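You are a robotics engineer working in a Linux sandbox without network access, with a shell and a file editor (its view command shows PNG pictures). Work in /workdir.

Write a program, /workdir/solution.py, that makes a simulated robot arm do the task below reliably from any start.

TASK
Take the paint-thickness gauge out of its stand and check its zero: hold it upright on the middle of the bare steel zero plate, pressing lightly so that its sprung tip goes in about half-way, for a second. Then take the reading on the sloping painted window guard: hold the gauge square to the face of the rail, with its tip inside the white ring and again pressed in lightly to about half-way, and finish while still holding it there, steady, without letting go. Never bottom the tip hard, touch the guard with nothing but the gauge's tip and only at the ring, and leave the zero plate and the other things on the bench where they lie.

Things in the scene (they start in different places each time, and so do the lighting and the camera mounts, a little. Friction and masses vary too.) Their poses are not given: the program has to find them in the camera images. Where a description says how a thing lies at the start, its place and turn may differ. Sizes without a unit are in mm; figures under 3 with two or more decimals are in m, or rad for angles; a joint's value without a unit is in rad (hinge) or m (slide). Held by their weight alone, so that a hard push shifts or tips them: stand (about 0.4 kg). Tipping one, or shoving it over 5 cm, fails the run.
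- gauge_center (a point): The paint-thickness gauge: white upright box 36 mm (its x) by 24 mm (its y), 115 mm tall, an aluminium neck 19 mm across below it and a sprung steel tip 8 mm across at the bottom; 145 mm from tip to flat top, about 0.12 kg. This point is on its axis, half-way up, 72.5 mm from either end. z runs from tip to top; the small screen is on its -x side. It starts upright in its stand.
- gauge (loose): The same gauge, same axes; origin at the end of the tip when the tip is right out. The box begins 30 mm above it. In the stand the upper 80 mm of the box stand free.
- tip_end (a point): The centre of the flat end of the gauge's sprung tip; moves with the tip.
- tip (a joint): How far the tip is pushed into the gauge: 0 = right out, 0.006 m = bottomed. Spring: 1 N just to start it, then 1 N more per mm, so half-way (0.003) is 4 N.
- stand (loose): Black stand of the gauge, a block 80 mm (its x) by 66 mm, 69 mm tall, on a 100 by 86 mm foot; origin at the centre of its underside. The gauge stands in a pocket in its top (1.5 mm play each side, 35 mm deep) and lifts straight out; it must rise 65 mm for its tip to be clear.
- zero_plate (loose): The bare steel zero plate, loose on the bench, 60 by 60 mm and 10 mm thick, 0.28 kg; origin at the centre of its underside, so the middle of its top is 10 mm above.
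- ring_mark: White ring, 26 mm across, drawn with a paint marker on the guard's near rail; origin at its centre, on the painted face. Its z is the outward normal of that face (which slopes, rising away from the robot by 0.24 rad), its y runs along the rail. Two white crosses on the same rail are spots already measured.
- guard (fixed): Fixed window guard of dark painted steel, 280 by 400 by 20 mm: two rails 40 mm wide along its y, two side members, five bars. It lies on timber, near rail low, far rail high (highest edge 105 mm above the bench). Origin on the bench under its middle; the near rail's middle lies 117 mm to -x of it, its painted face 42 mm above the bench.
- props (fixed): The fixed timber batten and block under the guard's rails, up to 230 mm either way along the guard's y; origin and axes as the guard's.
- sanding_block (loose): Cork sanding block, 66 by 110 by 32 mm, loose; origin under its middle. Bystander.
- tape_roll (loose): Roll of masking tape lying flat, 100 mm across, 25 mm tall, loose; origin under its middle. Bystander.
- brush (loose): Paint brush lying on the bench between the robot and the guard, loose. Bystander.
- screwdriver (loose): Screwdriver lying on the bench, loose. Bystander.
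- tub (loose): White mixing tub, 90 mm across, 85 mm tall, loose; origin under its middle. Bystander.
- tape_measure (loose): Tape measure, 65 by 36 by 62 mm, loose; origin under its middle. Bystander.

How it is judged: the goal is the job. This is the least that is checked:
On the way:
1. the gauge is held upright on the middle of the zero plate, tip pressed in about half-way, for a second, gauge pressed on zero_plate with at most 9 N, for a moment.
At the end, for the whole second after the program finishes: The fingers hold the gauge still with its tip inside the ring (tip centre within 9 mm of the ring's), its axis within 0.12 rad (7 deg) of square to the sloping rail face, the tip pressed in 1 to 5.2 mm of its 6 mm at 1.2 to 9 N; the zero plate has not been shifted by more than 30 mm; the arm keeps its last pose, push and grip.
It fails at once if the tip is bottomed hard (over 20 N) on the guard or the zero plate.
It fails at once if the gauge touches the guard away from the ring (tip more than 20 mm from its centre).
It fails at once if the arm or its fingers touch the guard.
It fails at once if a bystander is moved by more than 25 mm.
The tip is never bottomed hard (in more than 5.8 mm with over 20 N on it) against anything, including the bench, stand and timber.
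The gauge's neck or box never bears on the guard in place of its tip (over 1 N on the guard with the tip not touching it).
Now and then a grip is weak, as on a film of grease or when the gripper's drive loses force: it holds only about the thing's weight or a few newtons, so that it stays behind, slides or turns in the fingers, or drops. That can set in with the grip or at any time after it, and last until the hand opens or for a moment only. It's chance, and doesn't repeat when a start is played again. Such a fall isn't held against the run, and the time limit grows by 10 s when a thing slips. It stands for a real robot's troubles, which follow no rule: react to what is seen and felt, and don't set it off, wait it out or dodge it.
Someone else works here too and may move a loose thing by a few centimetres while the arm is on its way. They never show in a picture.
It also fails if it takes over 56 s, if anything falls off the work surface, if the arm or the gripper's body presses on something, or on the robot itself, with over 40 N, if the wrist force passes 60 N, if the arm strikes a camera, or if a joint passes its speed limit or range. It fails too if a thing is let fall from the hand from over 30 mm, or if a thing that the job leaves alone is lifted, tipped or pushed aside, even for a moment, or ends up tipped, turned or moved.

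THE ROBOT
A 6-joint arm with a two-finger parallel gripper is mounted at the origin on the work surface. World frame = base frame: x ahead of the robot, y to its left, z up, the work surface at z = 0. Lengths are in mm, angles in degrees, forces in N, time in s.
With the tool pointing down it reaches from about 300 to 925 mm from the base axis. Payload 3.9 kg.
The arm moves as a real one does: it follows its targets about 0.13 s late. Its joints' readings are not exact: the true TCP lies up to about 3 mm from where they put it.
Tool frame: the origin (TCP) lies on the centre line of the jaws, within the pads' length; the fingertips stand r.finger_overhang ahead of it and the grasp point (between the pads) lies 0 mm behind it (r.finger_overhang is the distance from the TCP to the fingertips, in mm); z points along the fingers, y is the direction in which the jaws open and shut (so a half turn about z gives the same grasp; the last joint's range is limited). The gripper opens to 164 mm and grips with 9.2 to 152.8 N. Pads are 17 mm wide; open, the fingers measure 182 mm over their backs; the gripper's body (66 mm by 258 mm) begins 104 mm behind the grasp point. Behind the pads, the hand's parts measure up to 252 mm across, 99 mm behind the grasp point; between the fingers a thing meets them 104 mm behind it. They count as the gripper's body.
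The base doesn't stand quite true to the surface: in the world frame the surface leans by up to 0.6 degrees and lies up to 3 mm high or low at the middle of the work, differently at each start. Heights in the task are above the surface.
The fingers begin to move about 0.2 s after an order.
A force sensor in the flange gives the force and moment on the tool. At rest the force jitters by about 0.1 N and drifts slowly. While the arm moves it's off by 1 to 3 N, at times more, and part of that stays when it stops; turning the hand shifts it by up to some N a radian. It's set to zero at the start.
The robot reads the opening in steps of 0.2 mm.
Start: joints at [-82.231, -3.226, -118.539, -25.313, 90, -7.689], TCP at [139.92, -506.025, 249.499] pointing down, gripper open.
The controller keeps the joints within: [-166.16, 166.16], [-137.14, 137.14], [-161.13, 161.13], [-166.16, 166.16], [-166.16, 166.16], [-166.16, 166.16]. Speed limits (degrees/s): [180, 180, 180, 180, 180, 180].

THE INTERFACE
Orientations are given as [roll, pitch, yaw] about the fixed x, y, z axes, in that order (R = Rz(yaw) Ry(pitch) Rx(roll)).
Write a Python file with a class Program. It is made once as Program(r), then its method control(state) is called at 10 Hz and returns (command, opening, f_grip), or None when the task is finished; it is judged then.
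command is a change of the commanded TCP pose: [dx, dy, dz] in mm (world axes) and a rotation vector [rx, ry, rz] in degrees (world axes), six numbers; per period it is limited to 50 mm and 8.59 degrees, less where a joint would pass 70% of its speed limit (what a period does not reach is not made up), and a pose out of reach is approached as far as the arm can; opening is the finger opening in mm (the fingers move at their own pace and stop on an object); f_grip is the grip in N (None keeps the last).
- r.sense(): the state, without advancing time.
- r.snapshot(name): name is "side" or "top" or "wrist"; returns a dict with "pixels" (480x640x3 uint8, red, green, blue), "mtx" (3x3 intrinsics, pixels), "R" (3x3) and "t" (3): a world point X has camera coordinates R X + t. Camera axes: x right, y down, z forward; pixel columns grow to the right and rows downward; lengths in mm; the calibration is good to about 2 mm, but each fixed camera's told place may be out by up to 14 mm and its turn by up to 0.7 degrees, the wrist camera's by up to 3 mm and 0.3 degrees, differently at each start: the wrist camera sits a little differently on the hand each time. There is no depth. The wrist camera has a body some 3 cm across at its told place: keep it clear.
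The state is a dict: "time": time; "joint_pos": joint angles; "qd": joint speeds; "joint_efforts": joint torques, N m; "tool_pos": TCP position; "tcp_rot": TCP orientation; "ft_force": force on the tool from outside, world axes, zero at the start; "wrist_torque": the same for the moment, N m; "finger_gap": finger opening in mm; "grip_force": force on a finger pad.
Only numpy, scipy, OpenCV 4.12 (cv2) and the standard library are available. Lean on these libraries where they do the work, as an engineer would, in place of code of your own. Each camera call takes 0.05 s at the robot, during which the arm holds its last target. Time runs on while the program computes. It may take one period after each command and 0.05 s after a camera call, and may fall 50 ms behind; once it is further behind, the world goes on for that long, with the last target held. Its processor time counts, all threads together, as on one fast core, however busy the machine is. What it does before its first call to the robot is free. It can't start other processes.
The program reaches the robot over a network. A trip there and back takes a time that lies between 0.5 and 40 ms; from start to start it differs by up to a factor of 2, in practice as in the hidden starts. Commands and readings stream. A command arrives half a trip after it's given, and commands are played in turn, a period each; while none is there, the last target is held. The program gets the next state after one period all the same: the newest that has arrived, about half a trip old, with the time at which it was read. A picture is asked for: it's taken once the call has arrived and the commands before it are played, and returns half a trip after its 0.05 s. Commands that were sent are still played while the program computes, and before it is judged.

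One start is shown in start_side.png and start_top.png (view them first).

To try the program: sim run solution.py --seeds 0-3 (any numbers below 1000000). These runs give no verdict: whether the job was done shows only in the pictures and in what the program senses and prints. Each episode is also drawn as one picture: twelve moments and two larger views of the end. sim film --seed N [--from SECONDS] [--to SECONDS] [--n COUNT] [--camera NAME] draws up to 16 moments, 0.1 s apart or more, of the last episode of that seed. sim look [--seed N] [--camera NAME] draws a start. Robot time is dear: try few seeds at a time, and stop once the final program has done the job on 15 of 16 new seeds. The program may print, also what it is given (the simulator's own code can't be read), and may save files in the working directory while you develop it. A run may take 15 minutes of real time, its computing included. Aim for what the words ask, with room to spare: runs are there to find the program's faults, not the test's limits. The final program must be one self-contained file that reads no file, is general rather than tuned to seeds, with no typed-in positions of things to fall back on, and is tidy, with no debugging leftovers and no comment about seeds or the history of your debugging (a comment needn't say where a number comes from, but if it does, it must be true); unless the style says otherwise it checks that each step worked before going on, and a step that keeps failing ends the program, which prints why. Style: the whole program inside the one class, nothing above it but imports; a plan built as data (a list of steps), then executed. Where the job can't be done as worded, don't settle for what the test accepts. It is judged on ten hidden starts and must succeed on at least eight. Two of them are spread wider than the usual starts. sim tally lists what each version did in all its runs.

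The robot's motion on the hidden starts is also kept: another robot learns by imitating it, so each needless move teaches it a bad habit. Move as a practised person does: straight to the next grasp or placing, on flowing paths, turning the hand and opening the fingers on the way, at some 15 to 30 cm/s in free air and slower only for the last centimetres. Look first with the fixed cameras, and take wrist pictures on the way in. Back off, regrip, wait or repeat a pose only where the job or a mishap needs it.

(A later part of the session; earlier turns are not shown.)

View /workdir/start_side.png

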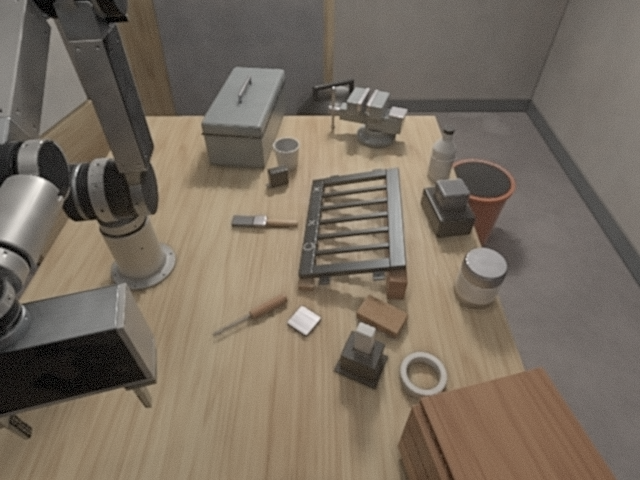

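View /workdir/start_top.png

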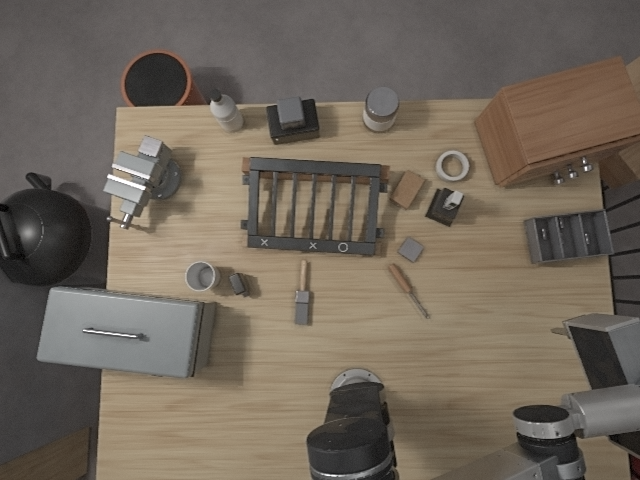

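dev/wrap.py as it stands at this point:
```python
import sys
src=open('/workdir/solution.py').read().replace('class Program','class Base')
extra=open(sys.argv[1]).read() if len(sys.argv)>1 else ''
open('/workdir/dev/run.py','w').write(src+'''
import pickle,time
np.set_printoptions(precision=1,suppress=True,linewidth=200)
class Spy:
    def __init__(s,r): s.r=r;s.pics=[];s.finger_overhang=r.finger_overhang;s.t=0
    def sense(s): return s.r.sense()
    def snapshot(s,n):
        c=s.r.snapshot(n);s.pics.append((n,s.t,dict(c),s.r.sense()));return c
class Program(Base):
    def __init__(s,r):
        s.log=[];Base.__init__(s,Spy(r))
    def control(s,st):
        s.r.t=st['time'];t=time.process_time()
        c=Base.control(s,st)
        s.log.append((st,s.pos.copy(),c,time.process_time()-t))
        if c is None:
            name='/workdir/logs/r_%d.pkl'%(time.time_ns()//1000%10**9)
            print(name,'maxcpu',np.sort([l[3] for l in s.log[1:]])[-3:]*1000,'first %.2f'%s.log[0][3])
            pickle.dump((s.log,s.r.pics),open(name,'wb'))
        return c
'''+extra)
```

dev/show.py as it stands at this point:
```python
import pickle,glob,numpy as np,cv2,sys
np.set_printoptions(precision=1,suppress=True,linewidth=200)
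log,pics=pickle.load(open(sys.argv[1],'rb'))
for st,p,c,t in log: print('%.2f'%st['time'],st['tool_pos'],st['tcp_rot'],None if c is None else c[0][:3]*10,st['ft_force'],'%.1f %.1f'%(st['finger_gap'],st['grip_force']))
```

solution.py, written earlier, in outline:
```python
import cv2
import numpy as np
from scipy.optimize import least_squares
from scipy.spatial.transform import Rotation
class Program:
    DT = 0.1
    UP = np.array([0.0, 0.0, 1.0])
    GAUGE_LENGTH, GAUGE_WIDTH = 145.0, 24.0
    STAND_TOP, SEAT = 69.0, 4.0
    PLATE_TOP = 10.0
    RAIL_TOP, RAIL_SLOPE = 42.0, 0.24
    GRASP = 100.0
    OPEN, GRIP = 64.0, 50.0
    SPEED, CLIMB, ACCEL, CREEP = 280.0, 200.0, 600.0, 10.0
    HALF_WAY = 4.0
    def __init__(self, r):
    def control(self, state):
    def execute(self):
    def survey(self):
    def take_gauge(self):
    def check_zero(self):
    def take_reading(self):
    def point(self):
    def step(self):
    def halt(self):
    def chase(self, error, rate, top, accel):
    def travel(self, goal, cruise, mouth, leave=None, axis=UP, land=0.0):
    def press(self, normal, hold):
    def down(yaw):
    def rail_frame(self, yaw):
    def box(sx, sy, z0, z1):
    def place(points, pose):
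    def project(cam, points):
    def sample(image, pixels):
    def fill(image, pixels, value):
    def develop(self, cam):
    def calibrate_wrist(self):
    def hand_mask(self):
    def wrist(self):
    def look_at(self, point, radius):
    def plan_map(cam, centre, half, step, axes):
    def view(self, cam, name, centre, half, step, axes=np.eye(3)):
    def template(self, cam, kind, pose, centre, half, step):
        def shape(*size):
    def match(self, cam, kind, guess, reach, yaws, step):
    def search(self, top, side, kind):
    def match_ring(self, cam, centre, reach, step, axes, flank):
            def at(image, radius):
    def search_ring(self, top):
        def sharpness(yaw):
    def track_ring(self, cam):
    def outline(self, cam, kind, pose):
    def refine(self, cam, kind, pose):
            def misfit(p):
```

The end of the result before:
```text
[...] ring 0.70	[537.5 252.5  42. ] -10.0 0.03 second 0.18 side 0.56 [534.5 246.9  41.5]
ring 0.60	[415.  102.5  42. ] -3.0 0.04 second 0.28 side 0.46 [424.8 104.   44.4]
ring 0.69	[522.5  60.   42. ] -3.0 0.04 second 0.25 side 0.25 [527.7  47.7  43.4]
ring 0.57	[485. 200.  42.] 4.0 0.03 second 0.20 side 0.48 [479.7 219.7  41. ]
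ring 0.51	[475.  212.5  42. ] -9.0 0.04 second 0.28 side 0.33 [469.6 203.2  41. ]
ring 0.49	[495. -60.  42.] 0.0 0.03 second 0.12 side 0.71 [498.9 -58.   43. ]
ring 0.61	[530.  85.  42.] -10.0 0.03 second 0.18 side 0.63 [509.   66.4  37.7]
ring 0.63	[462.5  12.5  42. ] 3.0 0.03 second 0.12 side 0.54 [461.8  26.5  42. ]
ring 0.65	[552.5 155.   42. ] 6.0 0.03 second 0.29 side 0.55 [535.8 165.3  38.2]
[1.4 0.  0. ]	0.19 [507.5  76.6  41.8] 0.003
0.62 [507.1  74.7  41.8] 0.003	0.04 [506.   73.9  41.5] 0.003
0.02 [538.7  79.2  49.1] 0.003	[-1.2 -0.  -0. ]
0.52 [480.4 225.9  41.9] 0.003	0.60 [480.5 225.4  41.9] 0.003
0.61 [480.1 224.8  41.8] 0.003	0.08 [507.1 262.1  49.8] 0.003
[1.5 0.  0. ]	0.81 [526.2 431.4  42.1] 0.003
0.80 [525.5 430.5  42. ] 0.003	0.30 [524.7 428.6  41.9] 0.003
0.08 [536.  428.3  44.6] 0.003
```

```bash
cd /workdir; python3 dev/wrap.py; sim run dev/run.py --seeds 3-14 > out1.txt; grep -v "unseen\|drawn\|printed" out1.txt | cut -c1-170
```

```text
seed 3: ran (14.19 s, 0.15 s of it while the program computed)
  peaks (forces smoothed over 0.04 s; joint_speed as a share of its limit): {'wrist_N': 4.19, 'joint_speed': 0.5}
    stand 0.78 0.40
    plate 0.73 0.58
    ring 0.64
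    [ 588. -336.    0.   45.] [ 583. -192.    0.   60.] [460.  40.  42.] 2.0
      stand 0.85 0.84 119 [ 588.  -328.5    0.    55. ] [ 588.4 -327.    -4.2   51.4]
      plate 0.79 0.93 57 [ 580.5 -179.5    0.    70. ] [ 582.  -181.9    2.3   66.2]
      stand 0.80 0.82 111 [ 588.4 -327.     0.    51.4] [ 587.5 -327.8   -4.    51.5]
      plate 0.94 0.99 77 [ 582.  -181.9    0.    66.2] [ 582.5 -181.7    2.7   66. ]
      stand 0.65 0.83 96 [ 587.5 -327.8    0.    51.5] [ 587.6 -327.5   -1.6   51.3]
      plate 0.94 0.94 82 [ 582.5 -181.7    0.    66. ] [ 582.4 -181.5    1.9   66.3]
      plate 0.94 0.94 78 [ 582.4 -181.5    0.    66.3] [ 582.3 -181.5    1.8   65.9]
      plate 0.94 0.92 69 [ 582.3 -181.5    0.    65.9] [ 582.4 -181.4    3.2   66. ]
      plate 0.70 0.92 45 [ 582.4 -178.9    0.    66. ] [ 582.  -180.5    4.2   66.2]
      plate 0.55 0.96 49 [ 582.  -180.5    0.    66.2] [ 581.8 -180.    -0.4   66.7]
    force [3.  3.  3.2 3.4 3.5 3.4 4.  4.1 3.8 3.9 4.1 4.1 3.9 4. ] 8
    plate contact [ 581.8 -180.    10.9]
     ring 0.81 [459.2  49.5  41.9]
      -> [459.2  49.5  42. ]
     ring 0.49 [459.2  49.5  42. ]
      -> [459.2  49.5  42. ]
    force [3.5 3.6 3.8 3.7 3.8 3.8] 11
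    ring contact [459.1  49.4  42.3] [459.2  49.5  42. ]
    done
    /workdir/logs/r_30459175.pkl maxcpu [30.6 34.5 36.9] first 0.21
seed 4: ran (16.32 s, 0.14 s of it while the program computed)
  peaks (forces smoothed over 0.04 s; joint_speed as a share of its limit): {'wrist_N': 4.17, 'joint_speed': 0.24}
    stand 0.81 0.30
    plate 0.86 0.58
    ring 0.64
    [ 405. -178.    0.   15.] [ 585. -327.    0.   75.] [567.5 342.5  42. ] -11.0
      stand 0.62 0.82 117 [ 417.5 -183.     0.     5. ] [ 419.  -181.3   -1.5   10.2]
      stand 0.89 0.73 83 [ 419.  -181.3    0.    10.2] [ 418.  -182.2   -0.    10. ]
      stand 0.82 0.96 106 [ 418.  -182.2    0.    10. ] [ 417.1 -182.4    1.2   10. ]
      plate 0.60 1.00 47 [ 597.5 -332.     0.    65. ] [ 599.6 -331.6    2.4   69. ]
      stand 0.62 0.88 111 [ 417.1 -182.4    0.    10. ] [ 417.1 -182.6   -0.5   10.1]
      plate 0.54 1.00 45 [ 597.1 -331.6    0.    69. ] [ 600.  -332.2    1.    68.8]
      plate 0.60 1.00 51 [ 597.5 -332.2    0.    68.8] [ 600.4 -332.4    0.7   69. ]
      plate 0.94 1.00 75 [ 600.4 -332.4    0.    69. ] [ 600.5 -331.8    4.8   68.4]
      plate 0.91 1.00 72 [ 600.5 -334.3    0.    68.4] [ 601.1 -332.3    4.4   68.3]
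      plate 0.64 1.00 57 [ 603.6 -334.8    0.    68.3] [ 601.  -332.6    0.2   68.8]
    force [2.8 3.  3.  2.9 2.9 3.3 3.5 3.7 3.9 4.1 4.2 4.3 4.3 4.5 4.6 4.2 4.5] 9
    plate contact [ 601.  -332.6   11.1]
     ring 0.83 [576.4 344.9  44. ]
      -> [576.5 345.7  42. ]
     ring 0.79 [576.4 345.2  42. ]
      -> [576.4 345.1  43.1]
     ring 0.80 [575.8 344.7  43. ]
      -> [576.1 344.8  43.9]
    force [3.3 3.3 3.5 3.5 3.6 3.7] 14
    ring contact [576.6 344.7  42.1] [576.1 344.8  43.9]
    done
    /workdir/logs/r_33018245.pkl maxcpu [26.7 27.4 31. ] first 0.21
seed 5: ran (15.25 s, 0.14 s of it while the program computed)
  peaks (forces smoothed over 0.04 s; joint_speed as a share of its limit): {'wrist_N': 4.05, 'joint_speed': 0.24}
    stand 0.86 0.48
    plate 0.84 0.57
    ring 0.65
    [ 566. -281.    0.   15.] [ 415. -337.    0.   45.] [542.5 235.   42. ] -5.0
      stand 0.78 0.93 139 [ 576. -286.    0.   15.] [ 578.2 -284.7   -8.4   13.7]
      plate 0.76 0.94 51 [ 427.5 -344.5    0.    45. ] [ 424.6 -344.2   -5.    40.1]
      stand 0.85 0.81 115 [ 578.2 -284.7    0.    13.7] [ 576.6 -283.9   -6.8   13.8]
      stand 0.58 0.70 79 [ 576.6 -283.9    0.    13.8] [ 576.7 -284.6    0.3   13.7]
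      plate 0.32 1.00 22 [ 432.1 -344.2    0.    30.1] [ 425.  -344.    -1.2   40.9]
      plate 0.54 1.00 50 [ 424.6 -344.2    0.    40.1] [ 424.5 -344.5   -5.6   40.1]
    force [3.5 3.3 2.9 3.2 3.7 3.8 4.  4.2 4.2 4.4 4.2 4.3 4.2 4.3 4.2] 9
    plate contact [ 424.5 -344.5   10.2]
     ring 0.05 [546.8 240.1  43. ]
     ring 0.74 [546.2 238.2  42.8]
      -> [546.3 238.4  42. ]
     ring 0.81 [545.3 238.   41.8]
      -> [545.6 238.   43.5]
    force [3.2 3.  3.4 3.3 3.1 3.7] 8
    ring contact [544.6 238.1  47.8] [545.6 238.   43.5]
    done
    /workdir/logs/r_31641045.pkl maxcpu [24.9 25.8 34.9] first 0.21
seed 6: ran (15.34 s, 0.15 s of it while the program computed)
  peaks (forces smoothed over 0.04 s; joint_speed as a share of its limit): {'wrist_N': 3.92, 'joint_speed': 0.22}
    stand 0.83 0.32
    plate 0.86 0.58
    ring 0.65
    [ 506. -434.    0.   15.] [ 530. -245.    0.   75.] [500.  332.5  42. ] -3.0
      stand 0.72 0.81 96 [ 503.5 -429.     0.    15. ] [ 504.5 -428.6    3.4   11.7]
      plate 0.38 0.93 27 [ 532.5 -242.5    0.    65. ] [ 532.5 -240.3    3.6   68.8]
      stand 0.81 0.85 125 [ 504.5 -428.6    0.    11.7] [ 503.4 -428.8    2.    11.7]
      plate 0.92 1.00 77 [ 532.5 -237.8    0.    68.8] [ 532.3 -242.8    9.2   68.6]
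      stand 0.60 0.83 103 [ 505.9 -428.8    0.    11.7] [ 503.1 -428.9    2.8   11.6]
      plate 0.84 1.00 71 [ 532.3 -237.8    0.    68.6] [ 532.4 -242.6    8.4   68.5]
      plate 0.89 1.00 79 [ 532.4 -237.6    0.    68.5] [ 532.4 -242.7    8.7   68.5]
      plate 0.92 1.00 72 [ 532.4 -237.7    0.    68.5] [ 532.5 -241.8    9.9   68.7]
      plate 0.73 0.98 49 [ 532.5 -239.3    0.    68.7] [ 532.7 -240.6   11.1   68.9]
      plate 0.54 0.98 46 [ 532.7 -238.1    0.    68.9] [ 532.2 -239.8    4.6   68.9]
    force [3.7 3.8 4.1 4.  3.9 3.9 4.2 4.  4.1 4.2 4.1 4.1] 9
    plate contact [ 532.2 -239.8   10.3]
     ring 0.80 [504.8 340.3  43.1]
      -> [504.8 340.8  42. ]
     ring 0.77 [504.2 338.4  41.9]
      -> [504.2 337.8  46.9]
     ring 0.79 [503.7 337.3  46.8]
      -> [504.  337.4  47.6]
    force [3.9 4.1 3.8 3.9 3.9 3.9] 17
    ring contact [505.  337.4  43.4] [504.  337.4  47.6]
    done
    /workdir/logs/r_32369646.pkl maxcpu [29.2 36.5 37.3] first 0.22
seed 7: ran (15.65 s, 0.14 s of it while the program computed)
  peaks (forces smoothed over 0.04 s; joint_speed as a share of its limit): {'wrist_N': 3.93, 'joint_speed': 0.32}
    stand 0.81 0.40
    plate 0.87 0.56
    ring 0.62
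    [ 448. -204.    0.  -60.] [ 600. -403.    0.   75.] [477.5 312.5  42. ] -6.0
      stand 0.47 0.78 64 [ 450.5 -201.5    0.   -60. ] [ 450.9 -199.9   -3.4  -55.6]
      stand 0.76 0.72 76 [ 450.9 -202.4    0.   -55.6] [ 449.1 -200.3   -7.8  -55.5]
      stand 0.69 0.77 97 [ 449.1 -202.8    0.   -55.5] [ 449.4 -200.6   -2.8  -55.5]
      plate 0.95 0.99 75 [ 597.5 -400.5    0.    75. ] [ 596.5 -400.5    3.6   72.7]
      plate 0.86 1.00 62 [ 596.5 -403.     0.    72.7] [ 596.9 -401.7    2.6   72.7]
      plate 0.59 1.00 54 [ 601.9 -404.2    0.    72.7] [ 597.2 -402.1    2.3   72.8]
    force [3.1 3.6 3.1 3.2 3.6 3.6 3.8 3.9 4.1 3.8 4.  4.2] 9
    plate contact [ 597.2 -402.1   10.3]
     ring 0.74 [480.1 318.3  42.5]
      -> [480.1 318.5  42. ]
     ring 0.80 [479.9 317.   42. ]
      -> [479.9 316.7  45.2]
     ring 0.78 [479.4 316.2  45.1]
      -> [479.7 316.4  45.9]
    force [3.  3.1 3.1 3.  3.8 3.9] 11
    ring contact [479.3 316.4  47.7] [479.7 316.4  45.9]
    done
    /workdir/logs/r_51318694.pkl maxcpu [26.5 29.3 32.8] first 0.19
seed 8: ran (14.31 s, 0.15 s of it while the program computed)
  peaks (forces smoothed over 0.04 s; joint_speed as a share of its limit): {'wrist_N': 3.87, 'joint_speed': 0.27}
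    stand 0.79 0.35
    plate 0.84 0.58
    ring 0.71
    [ 380. -302.    0.  -45.] [433. -95.   0.  45.] [430.  192.5  42. ] 6.0
      stand 0.59 0.82 77 [ 382.5 -294.5    0.   -45. ] [ 383.5 -294.1   -1.9  -44.1]
      stand 0.69 0.80 76 [ 383.5 -296.6    0.   -44.1] [ 383.  -294.    -2.6  -43.9]
      stand 0.78 0.84 90 [ 383.  -296.5    0.   -43.9] [ 381.3 -294.7    3.7  -43.9]
      stand 0.68 0.82 102 [ 381.3 -294.7    0.   -43.9] [ 381.  -295.3   -0.2  -43.9]
      plate 0.91 0.99 68 [433.  -87.5   0.   55. ] [434.6 -91.   11.2  54.3]
      plate 0.75 0.98 52 [434.6 -86.    0.   54.3] [434.1 -87.9   5.6  54.2]
      plate 0.56 1.00 51 [434.1 -87.9   0.   54.2] [433.7 -87.9   4.4  54.2]
    force [3.1 2.8 2.7 2.9 3.6 4.1 4.4 4.8 4.9 4.8 4.4 4.6 4.2 3.6 3.7 3.8] 9
    plate contact [433.7 -87.9  10.3]
     ring 0.80 [429.4 202.5  42.1]
      -> [429.4 202.6  42. ]
     ring 0.81 [428.5 202.   41.8]
      -> [429.  202.   42.6]
     ring 0.82 [428.1 201.4  42.3]
      -> [428.7 201.6  43.1]
    force [3.5 3.6 3.4 3.5 3.7 3.6] 13
    ring contact [428.7 201.6  42.9] [428.7 201.6  43.1]
    done
    /workdir/logs/r_55507147.pkl maxcpu [30.7 36.6 37. ] first 0.19
seed 9: ran (16.61 s, 0.14 s of it while the program computed)
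  peaks (forces smoothed over 0.04 s; joint_speed as a share of its limit): {'wrist_N': 3.89, 'joint_speed': 0.27}
    stand 0.80 0.45
    plate 0.82 0.60
    ring 0.44
    [ 491. -148.    0.   15.] [ 425. -380.    0.   60.] [480. 375.  42.] 2.0
      stand 0.80 0.75 101 [ 481. -153.    0.   15.] [ 480.9 -151.5   -1.3   18. ]
      plate 0.90 1.00 74 [ 415. -385.    0.   60.] [ 416.2 -383.9    7.7   65. ]
      stand 0.91 0.74 86 [ 480.9 -151.5    0.    18. ] [ 480.5 -152.    -0.3   17.6]
      plate 0.90 1.00 70 [ 416.2 -386.4    0.    65. ] [ 416.6 -382.9    7.2   64.8]
      stand 0.78 0.86 118 [ 480.5 -152.     0.    17.6] [ 479.3 -153.    -0.8   17.5]
      stand 0.65 0.83 105 [ 479.3 -153.     0.    17.5] [ 478.8 -153.3   -0.9   17.6]
      plate 0.60 0.97 39 [ 419.1 -387.9    0.    64.8] [ 416.6 -385.     7.7   64.5]
      plate 0.57 1.00 39 [ 416.6 -387.5    0.    64.5] [ 415.3 -386.     6.1   64.6]
      plate 0.53 1.00 52 [ 415.3 -386.     0.    64.6] [ 414.9 -386.1    2.3   64.7]
    force [3.3 3.4 3.3 3.4 3.5 3.6 3.7 4.  4.2 3.9 3.9 4.1] 7
    plate contact [ 414.9 -386.1   12.4]
     ring 0.08 [466.4 375.5  38.7]
     ring 0.69 [465.5 373.   38.4]
      -> [465.3 372.2  42. ]
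     ring 0.74 [464.9 371.2  41.9]
      -> [465.  371.4  44.3]
    force [3.1 3.2 2.8 3.2 3.4 3.6 4.2 4.1 4. ] 15
    ring contact [465.5 371.4  42.2] [465.  371.4  44.3]
    done
    /workdir/logs/r_58342918.pkl maxcpu [29.8 34.1 36.7] first 0.21
seed 10: ran (15.73 s, 0.16 s of it while the program computed)
  peaks (forces smoothed over 0.04 s; joint_speed as a share of its limit): {'wrist_N': 4.12, 'joint_speed': 0.21}
    stand 0.66 0.37
    plate 0.87 0.58
    ring 0.52
    [ 498. -174.    0.  -15.] [ 503. -400.    0.   60.] [555. 200.  42.] -8.0
      stand 0.79 0.71 90 [ 500.5 -176.5    0.   -15. ] [ 502.3 -173.5   -2.6  -11.7]
      plate 0.50 0.63 27 [ 498. -400.    0.   40.] [ 503.4 -403.2    4.    52.3]
      stand 0.88 0.75 103 [ 502.3 -176.     0.   -11.7] [ 501.4 -173.4   -3.2  -11.6]
      plate 0.83 1.00 60 [ 505.9 -403.2    0.    52.3] [ 506.5 -403.3    0.    55.5]
      stand 0.84 0.86 101 [ 501.4 -175.9    0.   -11.6] [ 499.9 -174.3   -4.2  -11.5]
      plate 0.91 1.00 70 [ 506.5 -403.3    0.    55.5] [ 506.7 -402.2    0.4   55.4]
      stand 0.62 0.86 108 [ 502.4 -176.8    0.   -11.5] [ 499.7 -174.3   -3.4  -11.7]
      plate 0.52 1.00 43 [ 506.7 -397.2    0.    45.4] [ 506.3 -403.    -0.8   55.2]
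      plate 0.71 1.00 50 [ 506.3 -400.5    0.    55.2] [ 506.5 -402.7   -0.5   55.4]
      plate 0.94 1.00 71 [ 506.5 -402.7    0.    55.4] [ 507.  -403.1    1.7   55.2]
      plate 0.82 1.00 60 [ 507.  -405.6    0.    55.2] [ 507.2 -404.5    1.6   55.3]
      plate 0.56 1.00 52 [ 507.2 -404.5    0.    55.3] [ 507.  -405.2    0.1   55.4]
    force [3.1 3.2 3.5 3.2 3.4 3.8 4.  4.  4.2 4.1 4.  4.2] 9
    plate contact [ 507.  -405.2   11. ]
     ring 0.66 [554.9 202.5  41.9]
      -> [554.9 202.5  42. ]
     ring 0.44 [554.2 201.6  41.9]
      -> [554.3 201.3  44. ]
     ring 0.70 [553.9 201.3  43.8]
      -> [554.2 201.3  43.9]
    force [3.3 3.3 3.5 3.4 3.7 3.6] 12
    ring contact [554.1 201.3  44.2] [554.2 201.3  43.9]
    done
    /workdir/logs/r_54716904.pkl maxcpu [39.2 40.1 45.8] first 0.21
seed 11: ran (16.22 s, 0.14 s of it while the program computed)
  peaks (forces smoothed over 0.04 s; joint_speed as a share of its limit): {'wrist_N': 3.91, 'joint_speed': 0.29}
    stand 0.69 0.36
    plate 0.83 0.56
    ring 0.63
    [ 401. -291.    0.    0.] [ 433. -437.    0.   60.] [405.  137.5  42. ] -11.0
      stand 0.77 0.73 103 [ 413.5 -288.5    0.   -10. ] [ 415.6 -284.3   -9.9   -5.8]
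      plate 0.59 0.72 33 [ 440.5 -432.     0.    40. ] [ 440.8 -436.3   22.4   51.9]
      stand 0.85 0.72 81 [ 413.1 -289.3    0.    -5.8] [ 414.9 -287.8  -16.7   -6.4]
      plate 0.89 0.88 67 [ 445.8 -436.3    0.    61.9] [ 445.9 -434.2   11.3   55.8]
      stand 0.80 0.77 112 [ 414.9 -290.3    0.    -6.4] [ 412.  -291.    -6.7   -7. ]
      plate 0.91 1.00 74 [ 443.4 -439.2    0.    55.8] [ 445.2 -435.9    5.3   54.9]
      stand 0.64 0.80 97 [ 412. -291.    0.   -7.] [ 411.1 -291.2   -7.1   -7. ]
      plate 0.92 0.99 80 [ 442.7 -438.4    0.    54.9] [ 444.1 -437.3    1.6   55. ]
      plate 0.92 0.99 78 [ 444.1 -439.8    0.    55. ] [ 444.3 -437.3    5.    54.9]
      plate 0.89 1.00 72 [ 444.3 -439.8    0.    54.9] [ 445.8 -437.9   11.3   54.9]
      plate 0.84 0.98 62 [ 445.8 -440.4    0.    54.9] [ 446.3 -440.     8.    54.8]
      plate 0.58 1.00 54 [ 446.3 -440.     0.    54.8] [ 445.7 -439.9    2.5   55. ]
    force [1.8 1.5 2.  1.7 1.8 1.7 1.6 1.7 1.8 1.7 1.5 1.9 1.9 1.1 1.7 1.7 2.2 2.  2.9 2.7 2.8 3.3 3.7 3.4 3.7 3.9 3.9 4.1 4.1 4.3 3.9 4.4 4.4] 2
    plate contact [ 445.7 -439.9   17.9]
     ring 0.52 [420.4 140.6  45.6]
      -> [420.7 142.   42. ]
     ring 0.60 [420.3 142.   41.9]
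      -> [420.5 142.1  41.8]
     ring 0.77 [419.9 141.7  41.6]
      -> [420.2 141.7  42.7]
    force [3.6 3.7 4.  3.7 4.2 4.1] 13
    ring contact [420.6 141.6  41.4] [420.2 141.7  42.7]
    done
    /workdir/logs/r_76757714.pkl maxcpu [39.4 40.5 50. ] first 0.21
seed 12: ran (15.23 s, 0.14 s of it while the program computed)
  peaks (forces smoothed over 0.04 s; joint_speed as a share of its limit): {'wrist_N': 4.08, 'joint_speed': 0.27}
    stand 0.75 0.37
    plate 0.85 0.58
    ring 0.68
    [ 599. -275.    0.  -30.] [495. -62.   0.  30.] [410.  232.5  42. ] -8.0
      stand 0.74 0.81 116 [ 604. -285.    0.  -30.] [ 603.2 -286.7    4.1  -29.3]
      stand 0.90 0.78 91 [ 603.2 -286.7    0.   -29.3] [ 602.4 -286.8    6.2  -29.6]
      stand 0.83 0.71 79 [ 602.4 -286.8    0.   -29.6] [ 601.7 -286.6    3.4  -29.6]
      stand 0.64 0.72 77 [ 601.7 -286.6    0.   -29.6] [ 601.4 -287.6   12.5  -29.5]
      plate 0.44 1.00 32 [497.5 -69.5   0.   30. ] [498.3 -69.6  13.1  26.1]
      plate 0.56 0.98 50 [495.8 -69.6   0.   26.1] [497.9 -69.3   9.2  26.9]
    force [3.1 3.4 3.6 3.3 3.6 3.6 3.7 3.8 3.6 3.5 3.7 3.5] 11
    plate contact [497.9 -69.3   8.7]
     ring 0.81 [409.5 225.5  42.1]
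      -> [409.5 225.5  42. ]
     ring 0.66 [409.4 225.   42. ]
      -> [409.5 225.1  43. ]
    force [3.6 3.7 3.6 3.3 3.7 4. ] 16
    ring contact [410.3 225.   39.3] [409.5 225.1  43. ]
    done
    /workdir/logs/r_74017541.pkl maxcpu [30.5 30.9 35.8] first 0.21
seed 13: ran (15.58 s, 0.13 s of it while the program computed)
  peaks (forces smoothed over 0.04 s; joint_speed as a share of its limit): {'wrist_N': 4.02, 'joint_speed': 0.38}
    stand 0.79 0.42
    plate 0.87 0.61
    ring 0.39
    [ 445. -201.    0.   45.] [ 585. -265.    0.   45.] [570.  352.5  42. ] -5.0
      stand 0.68 0.71 101 [ 435.  -208.5    0.    45. ] [ 436.4 -208.    -2.2   38.9]
      stand 0.88 0.82 94 [ 436.4 -210.5    0.    38.9] [ 435.6 -209.     2.9   39. ]
      stand 0.85 0.90 131 [ 435.6 -209.     0.    39. ] [ 434.8 -208.9   -0.5   39.1]
      plate 0.91 1.00 76 [ 575. -275.    0.   45.] [ 574.3 -274.     5.    46.4]
      stand 0.66 0.82 103 [ 434.8 -208.9    0.    39.1] [ 434.5 -209.1   -0.2   38.8]
      plate 0.94 1.00 84 [ 574.3 -276.5    0.    46.4] [ 574.2 -273.9    4.4   46.4]
      plate 0.94 1.00 80 [ 574.2 -276.4    0.    46.4] [ 574.1 -273.8    5.    46.4]
      plate 0.93 1.00 74 [ 576.6 -276.3    0.    46.4] [ 574.9 -274.     5.3   46.4]
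      plate 0.82 1.00 58 [ 574.9 -276.5    0.    46.4] [ 575.8 -274.2    5.1   46.3]
      plate 0.59 1.00 52 [ 575.8 -274.2    0.    46.3] [ 575.9 -274.2    3.8   46.1]
    force [3.4 3.4 3.2 3.6 3.7 4.1 3.9 4.3 4.2 4.  4.3 4. ] 10
    plate contact [ 575.9 -274.2    9.9]
     ring 0.74 [558.8 347.5  39.4]
      -> [558.7 346.2  42. ]
     ring 0.73 [557.7 345.3  41.8]
      -> [558.1 345.   43.9]
     ring 0.72 [557.5 344.   43.8]
      -> [557.8 344.3  45.5]
    force [3.  3.  3.1 3.4 3.6 3.5 4.3 4. ] 13
    ring contact [558.  344.3  44.9] [557.8 344.3  45.5]
    done
    /workdir/logs/r_75399631.pkl maxcpu [33.5 35.9 36.9] first 0.21
seed 14: ran (15.3 s, 0.15 s of it while the program computed)
  peaks (forces smoothed over 0.04 s; joint_speed as a share of its limit): {'wrist_N': 4.05, 'joint_speed': 0.2}
    stand 0.74 0.39
    plate 0.84 0.58
    ring 0.74
    [ 592. -314.    0.  -15.] [ 495. -140.    0.    0.] [520.  187.5  42. ] 9.0
      stand 0.55 0.71 92 [ 594.5 -324.     0.    -5. ] [ 595.3 -326.5    2.4  -10.2]
      plate 0.26 1.00 18 [ 497.5 -152.5    0.    10. ] [ 498.7 -151.2    0.     5.9]
      stand 0.84 0.77 89 [ 595.3 -324.     0.   -10.2] [ 594.3 -325.9    1.4  -10.2]
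      stand 0.79 0.86 117 [ 594.3 -325.9    0.   -10.2] [ 593.2 -326.2    1.2  -10.3]
      stand 0.62 0.90 111 [ 593.2 -326.2    0.   -10.3] [ 593.2 -326.4    1.6  -10.1]
      plate 0.51 1.00 33 [ 497.5 -152.5    0.    10. ] [ 496.9 -151.7    0.4    5.8]
      plate 0.55 1.00 37 [ 496.9 -151.7    0.     5.8] [ 496.9 -152.     2.1    5.9]
      plate 0.53 1.00 48 [ 496.9 -152.     0.     5.9] [ 496.6 -152.1    1.     5.7]
    force [2.8 2.8 3.2 3.1 3.1 3.8 4.  4.4 4.5 4.1 4.3 4.4 4.4 4.4] 10
    plate contact [ 496.6 -152.1    9.7]
     ring 0.81 [524.5 177.6  42.7]
      -> [524.5 177.9  42. ]
     ring 0.82 [523.7 177.3  41.8]
      -> [524.  177.2  43. ]
     ring 0.82 [523.2 176.6  42.8]
      -> [523.7 176.7  44. ]
    force [3.6 3.9 4.1 4.  3.7 3.9] 16
    ring contact [524.5 176.9  40.5] [523.7 176.7  44. ]
    done
    /workdir/logs/r_76479776.pkl maxcpu [28.4 31.2 33. ] first 0.22
12 run
```

```bash
cd /workdir; python3 dev/show.py logs/r_76757714.pkl | sed -n 48,100p | cut -c1-120; python3 - <<'E'
import pickle,glob,numpy as np,cv2
rows=[]
for f in sorted(glob.glob('/workdir/logs/r_*')):
    log,pics=pickle.load(open(f,'rb'))
    pp=[p for p in pics[3:] if p[3]['grip_force']>10]
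    ims=[cv2.resize(p[2]['pixels'][215:315,260:355],None,fx=1.6,fy=1.6,interpolation=cv2.INTER_CUBIC) for p in pp]
    rows.append(np.hstack([ims[i] for i in (0,1,3,4,-2,-1)]))
rows.append(rows[0]*0)
cv2.imwrite('/workdir/dev/o0.png',np.hstack([np.vstack(rows[:8]),np.vstack(rows[8:16])])[...,::-1])
E
```

View /workdir/dev/o0.png

```text
5.58 [ 446.  -440.4  125.6] [180.  -0. -11.] [  0.    0.  -16.6] [ 2.2  0.3 -1.4] 23.7 50.0
5.67 [ 445.8 -440.2  119.8] [180.  -0. -11.] [  0.   0. -10.] [ 2.3  0.7 -1.9] 23.7 50.0
5.78 [ 445.8 -440.3  117.2] [180.   -0.1 -11. ] [0.  0.  2.2] [ 2.3  0.3 -0.2] 23.7 50.0
5.88 [ 445.9 -440.2  115.9] [180.   -0.1 -11. ] [0. 0. 0.] [ 2.8  0.4 -0.6] 23.7 50.0
5.97 [ 445.8 -440.2  115.5] [180.   -0.1 -11. ] [0. 0. 0.] [ 2.6  0.7 -0.3] 23.7 50.0
6.08 [ 445.8 -440.2  115.5] [180.   -0.1 -11. ] [0. 0. 0.] [ 2.5  0.2 -0.2] 23.7 50.0
6.17 [ 445.8 -440.1  115.4] [180.   -0.1 -11. ] [0. 0. 0.] [ 2.3  0.6 -0.4] 23.7 50.0
6.28 [ 445.7 -440.1  115.3] [180.  -0. -11.] [0. 0. 0.] [2.6 0.1 0.1] 23.7 50.0
6.38 [ 445.7 -440.1  115.2] [180.  -0. -11.] [  0.   0. -10.] [ 2.1  0.3 -0.2] 23.7 50.0
6.47 [ 445.7 -440.1  115.1] [180.  -0. -11.] [0. 0. 0.] [ 2.2  0.4 -0.1] 23.7 50.0
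6.58 [ 445.7 -440.1  114.5] [180.  -0. -11.] [0. 0. 0.] [ 2.3  0.4 -0.3] 23.7 50.0
6.67 [ 445.7 -440.   114.2] [180.  -0. -11.] [0. 0. 0.] [ 2.3  1.  -0.4] 23.7 50.0
6.78 [ 445.7 -440.   114.2] [180.  -0. -11.] [  0.   0. -10.] [ 2.1  1.2 -0.2] 23.7 50.0
6.88 [ 445.7 -440.1  114.1] [180.  -0. -11.] [0. 0. 0.] [ 2.   1.2 -0.1] 23.7 50.0
6.97 [ 445.7 -440.   113.5] [180.  -0. -11.] [0. 0. 0.] [ 2.5  1.1 -0.3] 23.7 50.0
7.08 [ 445.7 -440.   113.2] [180.  -0. -11.] [0. 0. 0.] [ 2.3  1.2 -0.4] 23.7 50.0
7.17 [ 445.7 -440.   113.2] [180.  -0. -11.] [  0.   0. -10.] [ 2.   0.9 -0. ] 23.7 50.0
7.28 [ 445.7 -440.1  113.1] [180.  -0. -11.] [0. 0. 0.] [ 1.9  1.1 -0. ] 23.7 50.0
7.38 [ 445.7 -440.1  112.5] [180.  -0. -11.] [0. 0. 0.] [ 2.2  1.  -0.8] 23.7 50.0
7.47 [ 445.7 -440.   112.2] [180.  -0. -11.] [0. 0. 0.] [ 2.4  0.7 -0.3] 23.7 50.0
7.58 [ 445.7 -440.   112.2] [180.  -0. -11.] [  0.   0. -10.] [ 2.1  0.7 -0.2] 23.7 50.0
7.67 [ 445.7 -440.1  112.1] [180.  -0. -11.] [0. 0. 0.] [2.1 0.9 0.3] 23.7 50.0
7.78 [ 445.7 -440.   111.5] [180.  -0. -11.] [0. 0. 0.] [2.2 0.6 0.1] 23.7 50.0
7.88 [ 445.8 -440.1  111.4] [180.   -0.1 -11. ] [0. 0. 0.] [2.2 0.5 1. ] 23.7 50.0
7.97 [ 445.8 -440.1  111.3] [180.   -0.1 -11. ] [  0.   0. -10.] [2.1 0.8 0.8] 23.7 50.0
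8.07 [ 445.8 -440.1  111.2] [180.   -0.1 -11. ] [0. 0. 0.] [2.3 0.6 0.9] 23.7 50.0
8.18 [ 445.8 -440.1  110.6] [180.   -0.1 -11. ] [0. 0. 0.] [2.9 0.4 1.4] 23.7 50.0
8.28 [ 445.8 -440.1  110.4] [180.   -0.1 -11. ] [0. 0. 0.] [2.6 0.4 1.8] 23.7 50.0
8.38 [ 445.8 -440.1  110.3] [180.   -0.1 -11. ] [ 0.   0.  -5.3] [2.3 0.  1.5] 23.7 50.0
8.47 [ 445.8 -440.1  110.2] [180.   -0.1 -11. ] [0. 0. 0.] [2.4 0.4 1.8] 23.7 50.0
8.57 [ 445.8 -440.1  110. ] [180.   -0.1 -11. ] [0. 0. 0.] [2.3 0.3 2. ] 23.7 50.0
8.68 [ 445.8 -440.1  109.8] [180.   -0.1 -11. ] [0. 0. 0.] [2.4 0.5 1.9] 23.7 50.0
8.78 [ 445.8 -440.1  109.8] [180.   -0.1 -11. ] [0. 0. 0.] [2.2 0.6 2.2] 23.7 50.0
8.88 [ 445.7 -440.1  109.7] [180.  -0. -11.] [0. 0. 0.] [2.3 0.3 2.2] 23.7 50.0
8.97 [ 445.8 -440.1  109.7] [180.  -0. -11.] [0. 0. 0.] [2.2 0.3 2.4] 23.7 50.0
9.07 [ 445.7 -440.1  109.7] [180.  -0. -11.] [0. 0. 0.] [2.3 0.2 2. ] 23.7 50.0
9.18 [ 445.7 -440.1  109.7] [180.   -0.1 -11. ] [0. 0. 0.] [2.1 0.2 2.4] 23.7 50.0
9.28 [ 445.7 -440.1  109.7] [180.  -0. -11.] [ 0.  0. 20.] [ 2.1 -0.1  2.4] 23.7 50.0
9.38 [ 445.7 -440.1  109.7] [180.  -0. -11.] [ 0.  0. 48.] [2.3 0.2 2.3] 23.7 50.0
9.47 [ 445.2 -439.4  110.1] [-179.9    0.   -11. ] [ 0.   0.  87.2] [2.2 0.4 0.3] 23.7 50.0
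9.57 [ 444.8 -438.9  113.8] [-179.9    0.1  -11. ] [ -6.3  23.6 142.1] [ 2.1  0.6 -2.5] 23.7 50.0
9.68 [ 444.9 -439.   122.1] [-179.9    0.1  -11. ] [-29.1  87.1 199.9] [ 2.9  0.8 -2.4] 23.7 50.0
9.78 [ 444.2 -437.4  135.4] [-179.9   -0.1  -11. ] [-56.7 151.3 188.5] [ 2.4 -0.6 -2.6] 23.7 50.0
9.88 [ 442.2 -431.4  153.9] [180.   -0.6 -11. ] [-74.7 213.7 147.9] [ 3.1 -1.1 -0.6] 23.7 50.0
9.97 [ 437.9 -418.9  173.2] [179.9  -1.5 -11. ] [-72.3 272.  107.9] [ 3.3 -0.9  0.1] 23.7 50.0
10.07 [ 431.3 -399.6  189.4] [179.9  -2.8 -11. ] [-64.5 287.5  69.1] [ 2.6 -1.3  1.4] 23.7 50.0
10.18 [ 424.1 -374.3  201.1] [179.9  -4.1 -11. ] [-55.7 285.8  32.4] [2.  0.  0.7] 23.7 50.0
10.28 [ 417.7 -346.5  209.4] [179.9  -5.6 -11. ] [-48.3 284.3   1.1] [ 2.6 -0.4  0.5] 23.7 50.0
10.38 [ 412.  -318.   213.7] [179.9  -7.1 -11. ] [-47.  284.1  -4.4] [ 1.1  1.  -0.4] 23.7 50.0
10.47 [ 406.9 -289.4  215. ] [179.9  -8.6 -11. ] [-46.9 284.1  -5.1] [ 1.8  1.4 -0.5] 23.7 50.0
10.57 [ 402.1 -260.9  214.9] [179.9 -10.1 -11. ] [-45.4 283.8  -5.4] [ 1.6  0.5 -1.1] 23.7 50.0
10.68 [ 397.5 -232.4  214.5] [179.9 -11.6 -11. ] [-26.9 280.2  -1.3] [1.5 1.3 0.5] 23.7 50.0
10.78 [ 393.1 -204.   213.9] [179.9 -12.9 -11. ] [-21.7 279.2   0. ] [-0.8  0.5 -1.3] 23.7 50.0
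```

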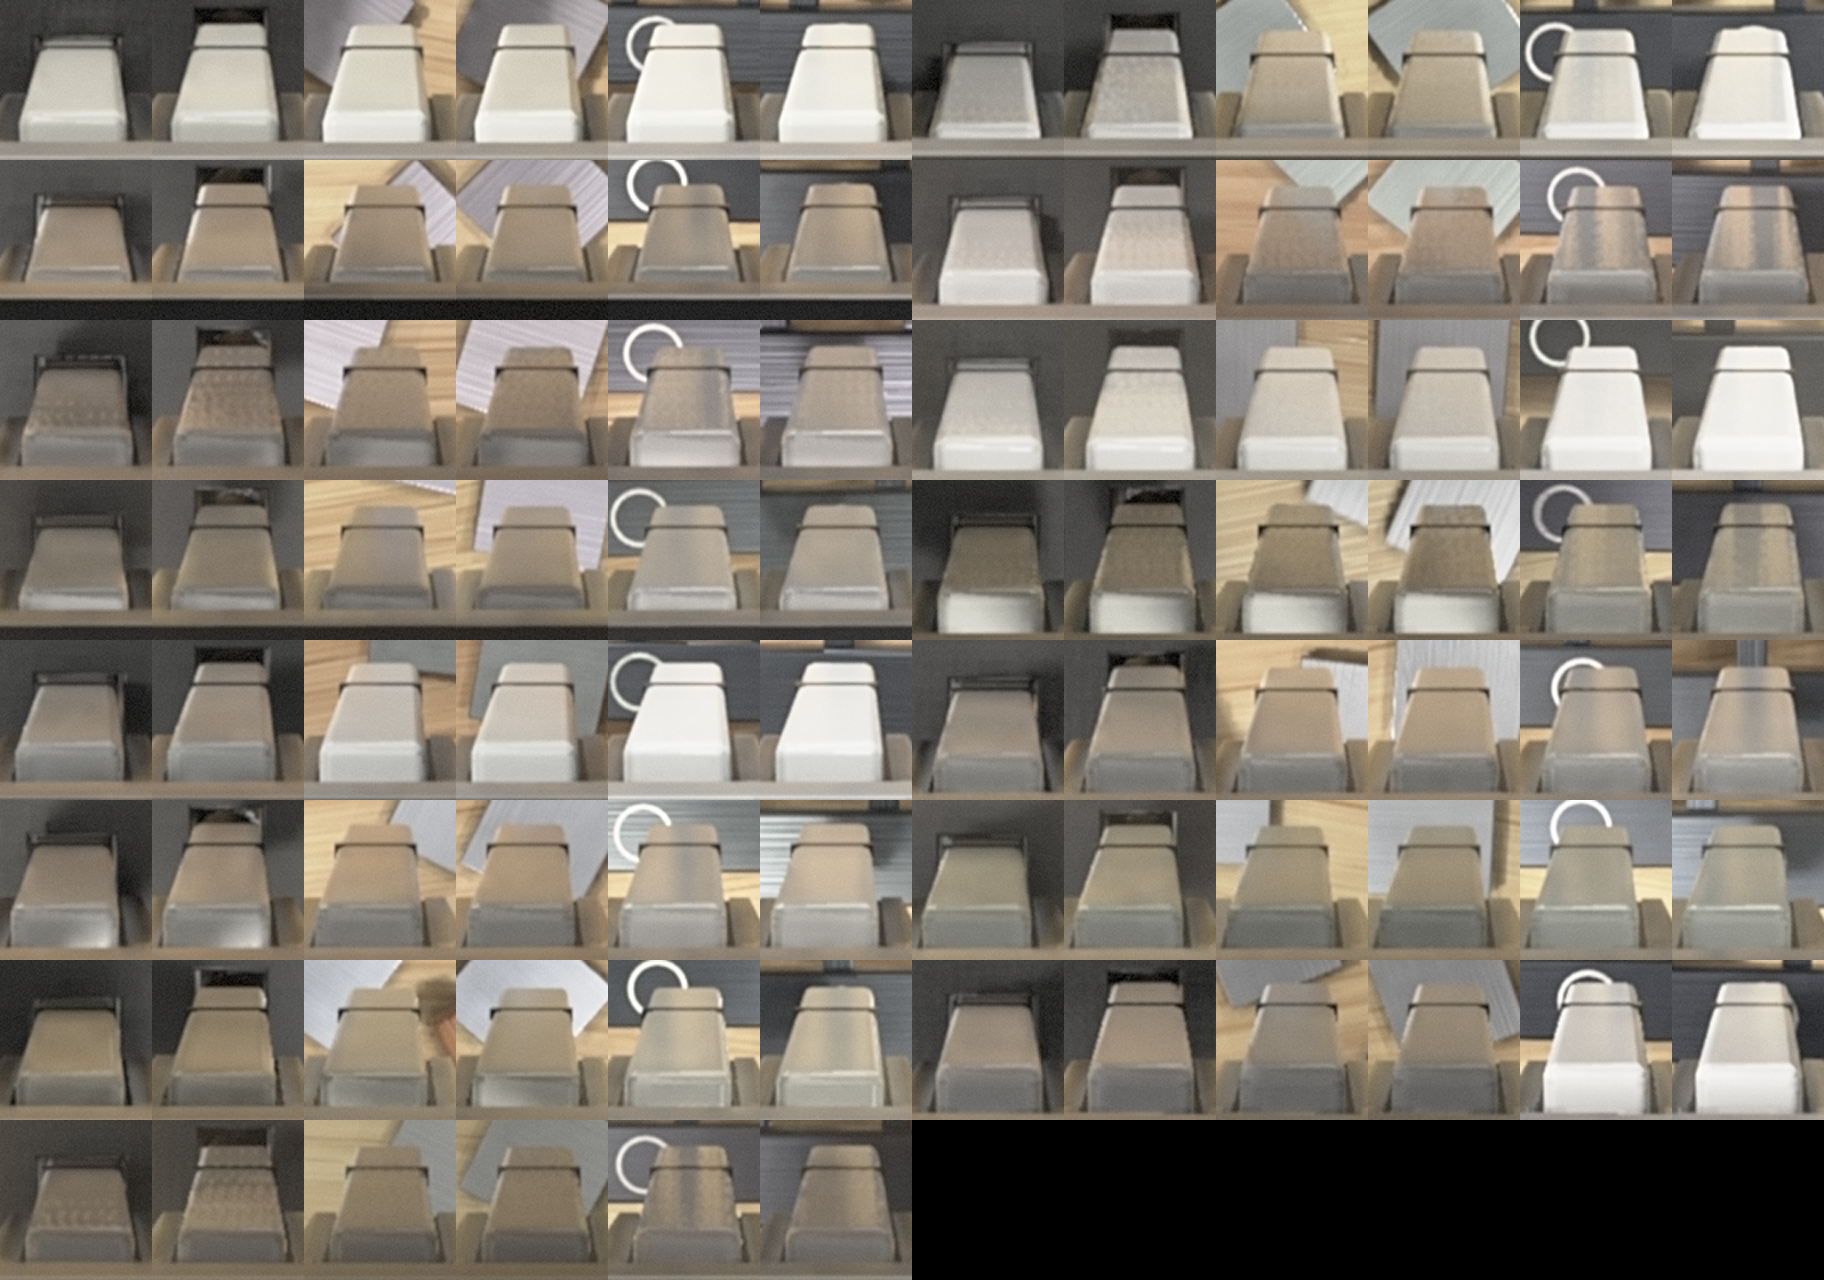

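```bash
cd /workdir; cat > dev/h.py <<'E'
import pickle,glob,numpy as np,cv2,sys,time
sys.path.insert(0,'.')
from solution import *
np.set_printoptions(precision=1,suppress=True,linewidth=220);cv2.setNumThreads(1)
class Q(Program):
    def __init__(s):pass
    @staticmethod
    def in_hand(held, x, y, z):
        tip_x, tip_z, tilt = held
        c, s = np.cos(np.radians(tilt)), np.sin(np.radians(tilt))
        return np.stack(np.broadcast_arrays(tip_x + x * c - z * s, y, tip_z - z * c - x * s), -1)
    def collar(self, cam, held, reach):
        u, v = self.project(self.mount, self.in_hand(held, 18, 0, 65))
        rows = v + np.arange(-reach - 1, reach + 1.01, 0.1)
        profile = np.log(self.sample(cam["lum"], np.stack(np.meshgrid(u + np.arange(-14, 15), rows), -1)).mean(1))
        slope = profile[20:] - profile[:-20]
        return rows[10 + slope.argmax()]-v, slope.max()
    def fit_held(self, cam):
        smooth = np.log(cv2.GaussianBlur(cam["pixels"][150:320].astype(np.float32), (0, 0), 0.8) + 20)
        gx, gy = (np.linalg.norm(cv2.Sobel(smooth, -1, *d), axis=2) / 8 for d in ((1, 0), (0, 1)))
        u = int(self.project(self.mount, [18, 0, 35])[0]); mid = slice(u - 13, u + 14)
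        lum = smooth[:, mid].mean(2)
        line = np.median(np.minimum(np.roll(lum, 3, 0), np.roll(lum, -3, 0)) - lum, 1)
        soft = lambda g, k: (g / (abs(g) + k)).astype(np.float32)
        line, edge, side = soft(line, 0.15), soft(np.median(gy[:, mid], 1), 0.05), soft(gx, 0.08)
        rows = np.arange(150, 320)
        def score(x, z, tilt):
            held = (x + z * np.tan(np.radians(tilt)), z, tilt)
            at = lambda *p: self.project(self.mount, self.in_hand(held, *p))
            total = 1.5 * np.interp(at(18.3, 0, 64)[..., 1], rows, line, 0, 0)
            total += 0.5 * np.interp(at(17.5, 0, 30.5)[..., 1], rows, edge, 0, 0)
            total += 0.5 * np.interp(at(17, 0, 144.5)[..., 1], rows[:150], edge[:150], 0, 0.3)
            for h in (38, 48, 57, 75, 87, 99, 111, 123):
                for y in (-W, W):
                    total += self.sample(side, at(16.5, y, h)[..., :] - [0, 150]) / 8
            return total - (x / 12) ** 2 * 0.5 - (tilt / 30) ** 2 * 0.5, held
        best = np.array([0, 100., 0])
        for spans in (((10, 0.7), (50, 4), (24, 2)), ((1.5, 0.25), (6, 0.5), (3, 0.5))):
            grid = np.meshgrid(*[b + np.arange(-r, r + 0.01, s) for b, (r, s) in zip(best, spans)], indexing="ij")
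            grid = [g.reshape(len(g), -1) for g in grid]
            total, held = score(*grid)
            k = total.argmax(); best = np.array([g.flat[k] for g in grid])
        return np.array([h.flat[k] for h in held]), total.flat[k]
W=11.8
P=Q()
if __name__=='__main__':
  for f in sorted(glob.glob('logs/r_*')):
    log,pics=pickle.load(open(f,'rb'));P.r=type('R',(),dict(finger_overhang=11,snapshot=lambda s,n:dict(pics[2][2]),sense=lambda s:pics[2][3]))();P.calibrate_wrist()
    o=[];h=[]
    for p in pics[3:]:
        if p[3]['grip_force']<10: continue
        P.state=p[3];P.tip=np.array([0,0,100.]);c=dict(p[2]);c['seen']=P.hand_mask();P.develop(c)
        o.append(P.collar(c,(0,100,0),8));t=time.time();a,b=P.fit_held(c);t=time.time()-t;h.append(np.r_[a,b])
    o=np.array(o);h=np.array(h);print(f,o[:,0],o[:,1].min().round(2),'%.3f'%t);print('   x',h[1:,0],'z',h[1:,1],'t',h[1:,2],h[1:,3].min().round(1))
E
python3 dev/h.py
```

```text
logs/r_30459175.pkl [3.4 3.4 4.3 4.3 4.3 4.3 3.4 4.3] 0.23 0.032
   x [  5.    5.  -18.5   4.4   5.1   3.8   4.4] z [ 84.   84.  117.   84.   83.5  87.   84. ] t [  3.    3.  -11.5   2.5   3.    2.5   2.5] 2.9
logs/r_31641045.pkl [2.4 3.3 3.3 3.4 3.4 3.3 3.4 3.4 3.4] 0.2 0.035
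   x [  4.3   2.2 -18.4 -17.2   1.7   2.2   2.2   2.2] z [ 86.5  91.5 118.  112.   97.5  91.5  91.5  91.5] t [  2.5   1.5 -11.5 -11.5   2.    1.5   1.5   1.5] 2.6
logs/r_32369646.pkl [3.4 4.3 4.4 4.4 4.3 4.3 4.3 4.3 4.3] 0.24 0.032
   x [  6.1 -18.1 -18.1 -19.3 -10.8 -17.5 -16.2 -17.9] z [ 73.  113.  113.  121.  156.  111.5 105.  113.5] t [  2.5 -11.5 -11.5 -11.5  -6.  -11.5 -11.5 -11.5] 2.8
logs/r_33018245.pkl [3.3 3.3 3.3 3.3 3.3 3.3 3.3 3.3 3.3] 0.18 0.030
   x [  1.9 -18.  -16.7 -16.2   1.7   1.7   1.4   1.7] z [ 86.  116.  108.5 106.   86.   85.5  87.5  86. ] t [  0.5 -11.5 -11.5 -11.5   0.5   0.5   0.5   0.5] 2.5
logs/r_51318694.pkl [1.3 1.4 1.4 1.4 1.4 1.4 1.4 1.4 1.4] 0.24 0.029
   x [  3.5 -15.7 -15.7 -15.7   4.1   4.7   4.1   4.2] z [ 84.5 112.  112.  112.   84.   84.5  84.   83.5] t [  1.  -11.  -11.  -11.    1.5   2.    1.5   1.5] 2.6
logs/r_54716904.pkl [1.3 2.3 2.3 2.3 2.3 2.3 2.3 2.3 2.3] 0.21 0.030
   x [  3.8 -15.4 -15.4 -15.4 -15.4 -15.6 -15.3 -15.3] z [ 86.  110.5 110.5 110.5 110.5 111.5 110.  110. ] t [  1.5 -11.  -11.  -11.  -11.  -11.  -11.  -11. ] 2.6
logs/r_55507147.pkl [4.3 4.4 5.3 5.3 5.3 5.3 5.3 5.3 5.3] 0.22 0.032
   x [  3.2 -18.5 -18.9 -18.9 -18.5   4.1   4.1   4.1] z [ 81.5 115.  117.  117.  115.   80.   80.   80. ] t [  1.5 -11.5 -11.5 -11.5 -11.5   2.    2.    2. ] 2.7
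logs/r_58342918.pkl [3.4 4.3 4.4 4.4 4.4 4.3 4.3 4.3 4.4] 0.19 0.032
   x [  4.4 -17.6 -17.7 -17.7   4.4 -19.3 -19.4   4.1] z [ 84.  112.  112.5 112.5  85.  121.  121.5  84.5] t [  2.5 -11.5 -11.5 -11.5   3.  -11.5 -11.5   2.5] 2.5
logs/r_74017541.pkl [ 8. -8.  8.  8.  8. -8. -8.  8.] 0.23 0.028
   x [  5.  -19.9 -20.4 -19.9 -18.    5.    5.6] z [ 77.  109.  111.5 109.  100.   77.   76.5] t [  3.5 -12.  -12.  -12.  -12.    3.5   4. ] 2.9
logs/r_75399631.pkl [4.3 4.3 4.4 4.4 4.4 4.4 4.4 4.4 4.4] 0.21 0.035
   x [  4.4   4.3 -18.5 -19.6   3.8   5.3   3.8   4.3] z [ 84.   82.  115.  121.5  84.5  77.   84.5  82. ] t [  2.5   2.5 -11.5 -11.5   2.5   2.5   2.5   2.5] 2.6
logs/r_76479776.pkl [5.4 5.4 6.3 6.3 6.3 6.3 6.3 6.3 6.3] 0.2 0.034
   x [  4.  -17.8 -18.2 -18.1 -17.6   3.3   4.    4.7] z [ 84.  108.  110.  107.5 107.   87.5  84.   80. ] t [  3.  -11.5 -11.5 -12.  -11.5   3.    3.    3. ] 2.8
logs/r_76757714.pkl [2.3 2.4 3.3 3.3 3.3 3.3 3.3 3.3 3.3] 0.25 0.033
   x [ -6.  -18.7 -19.2  -2.6 -18.9 -19.2 -19.2   4. ] z [156.  121.5 124.  107.  121.5 124.  124.   88.5] t [ -4.  -11.5 -11.5   0.  -11.5 -11.5 -11.5   2.5] 2.6
logs/r_907617743.pkl [4.4 5.3 5.3 5.4 5.4 5.4 5.4 5.4 5.4] 0.22 0.033
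   x [  4.3   4.2 -19.2 -19.5 -19.6 -19.2   5.8   3.7] z [ 78.5  82.5 117.  120.  120.5 117.   78.   84.5] t [  2.    2.5 -11.5 -11.5 -11.5 -11.5   3.5   2.5] 2.6
logs/r_907991917.pkl [2.4 3.3 3.3 3.3 3.3 3.3 3.3 3.3 3.3] 0.18 0.031
   x [  3.8 -17.1 -19.2 -19.4   2.6   2.2 -16.1 -20.2] z [ 83.5 111.5 124.  124.   89.   90.  108.  132.5] t [  1.5 -11.5 -11.5 -11.5   1.5   1.5 -11.5 -11. ] 2.3
logs/r_911154309.pkl [1.4 1.4 2.3 2.3 2.3 2.3 2.3 1.4 2.3] 0.21 0.029
   x [ -4.2   3.6 -15.6 -15.9 -15.7   4.4  -7.    5.6] z [147.5  90.  107.5 109.  108.   85.5 148.5  82.5] t [ -4.    2.  -11.5 -11.5 -11.5   2.   -5.    2.5] 2.6
```

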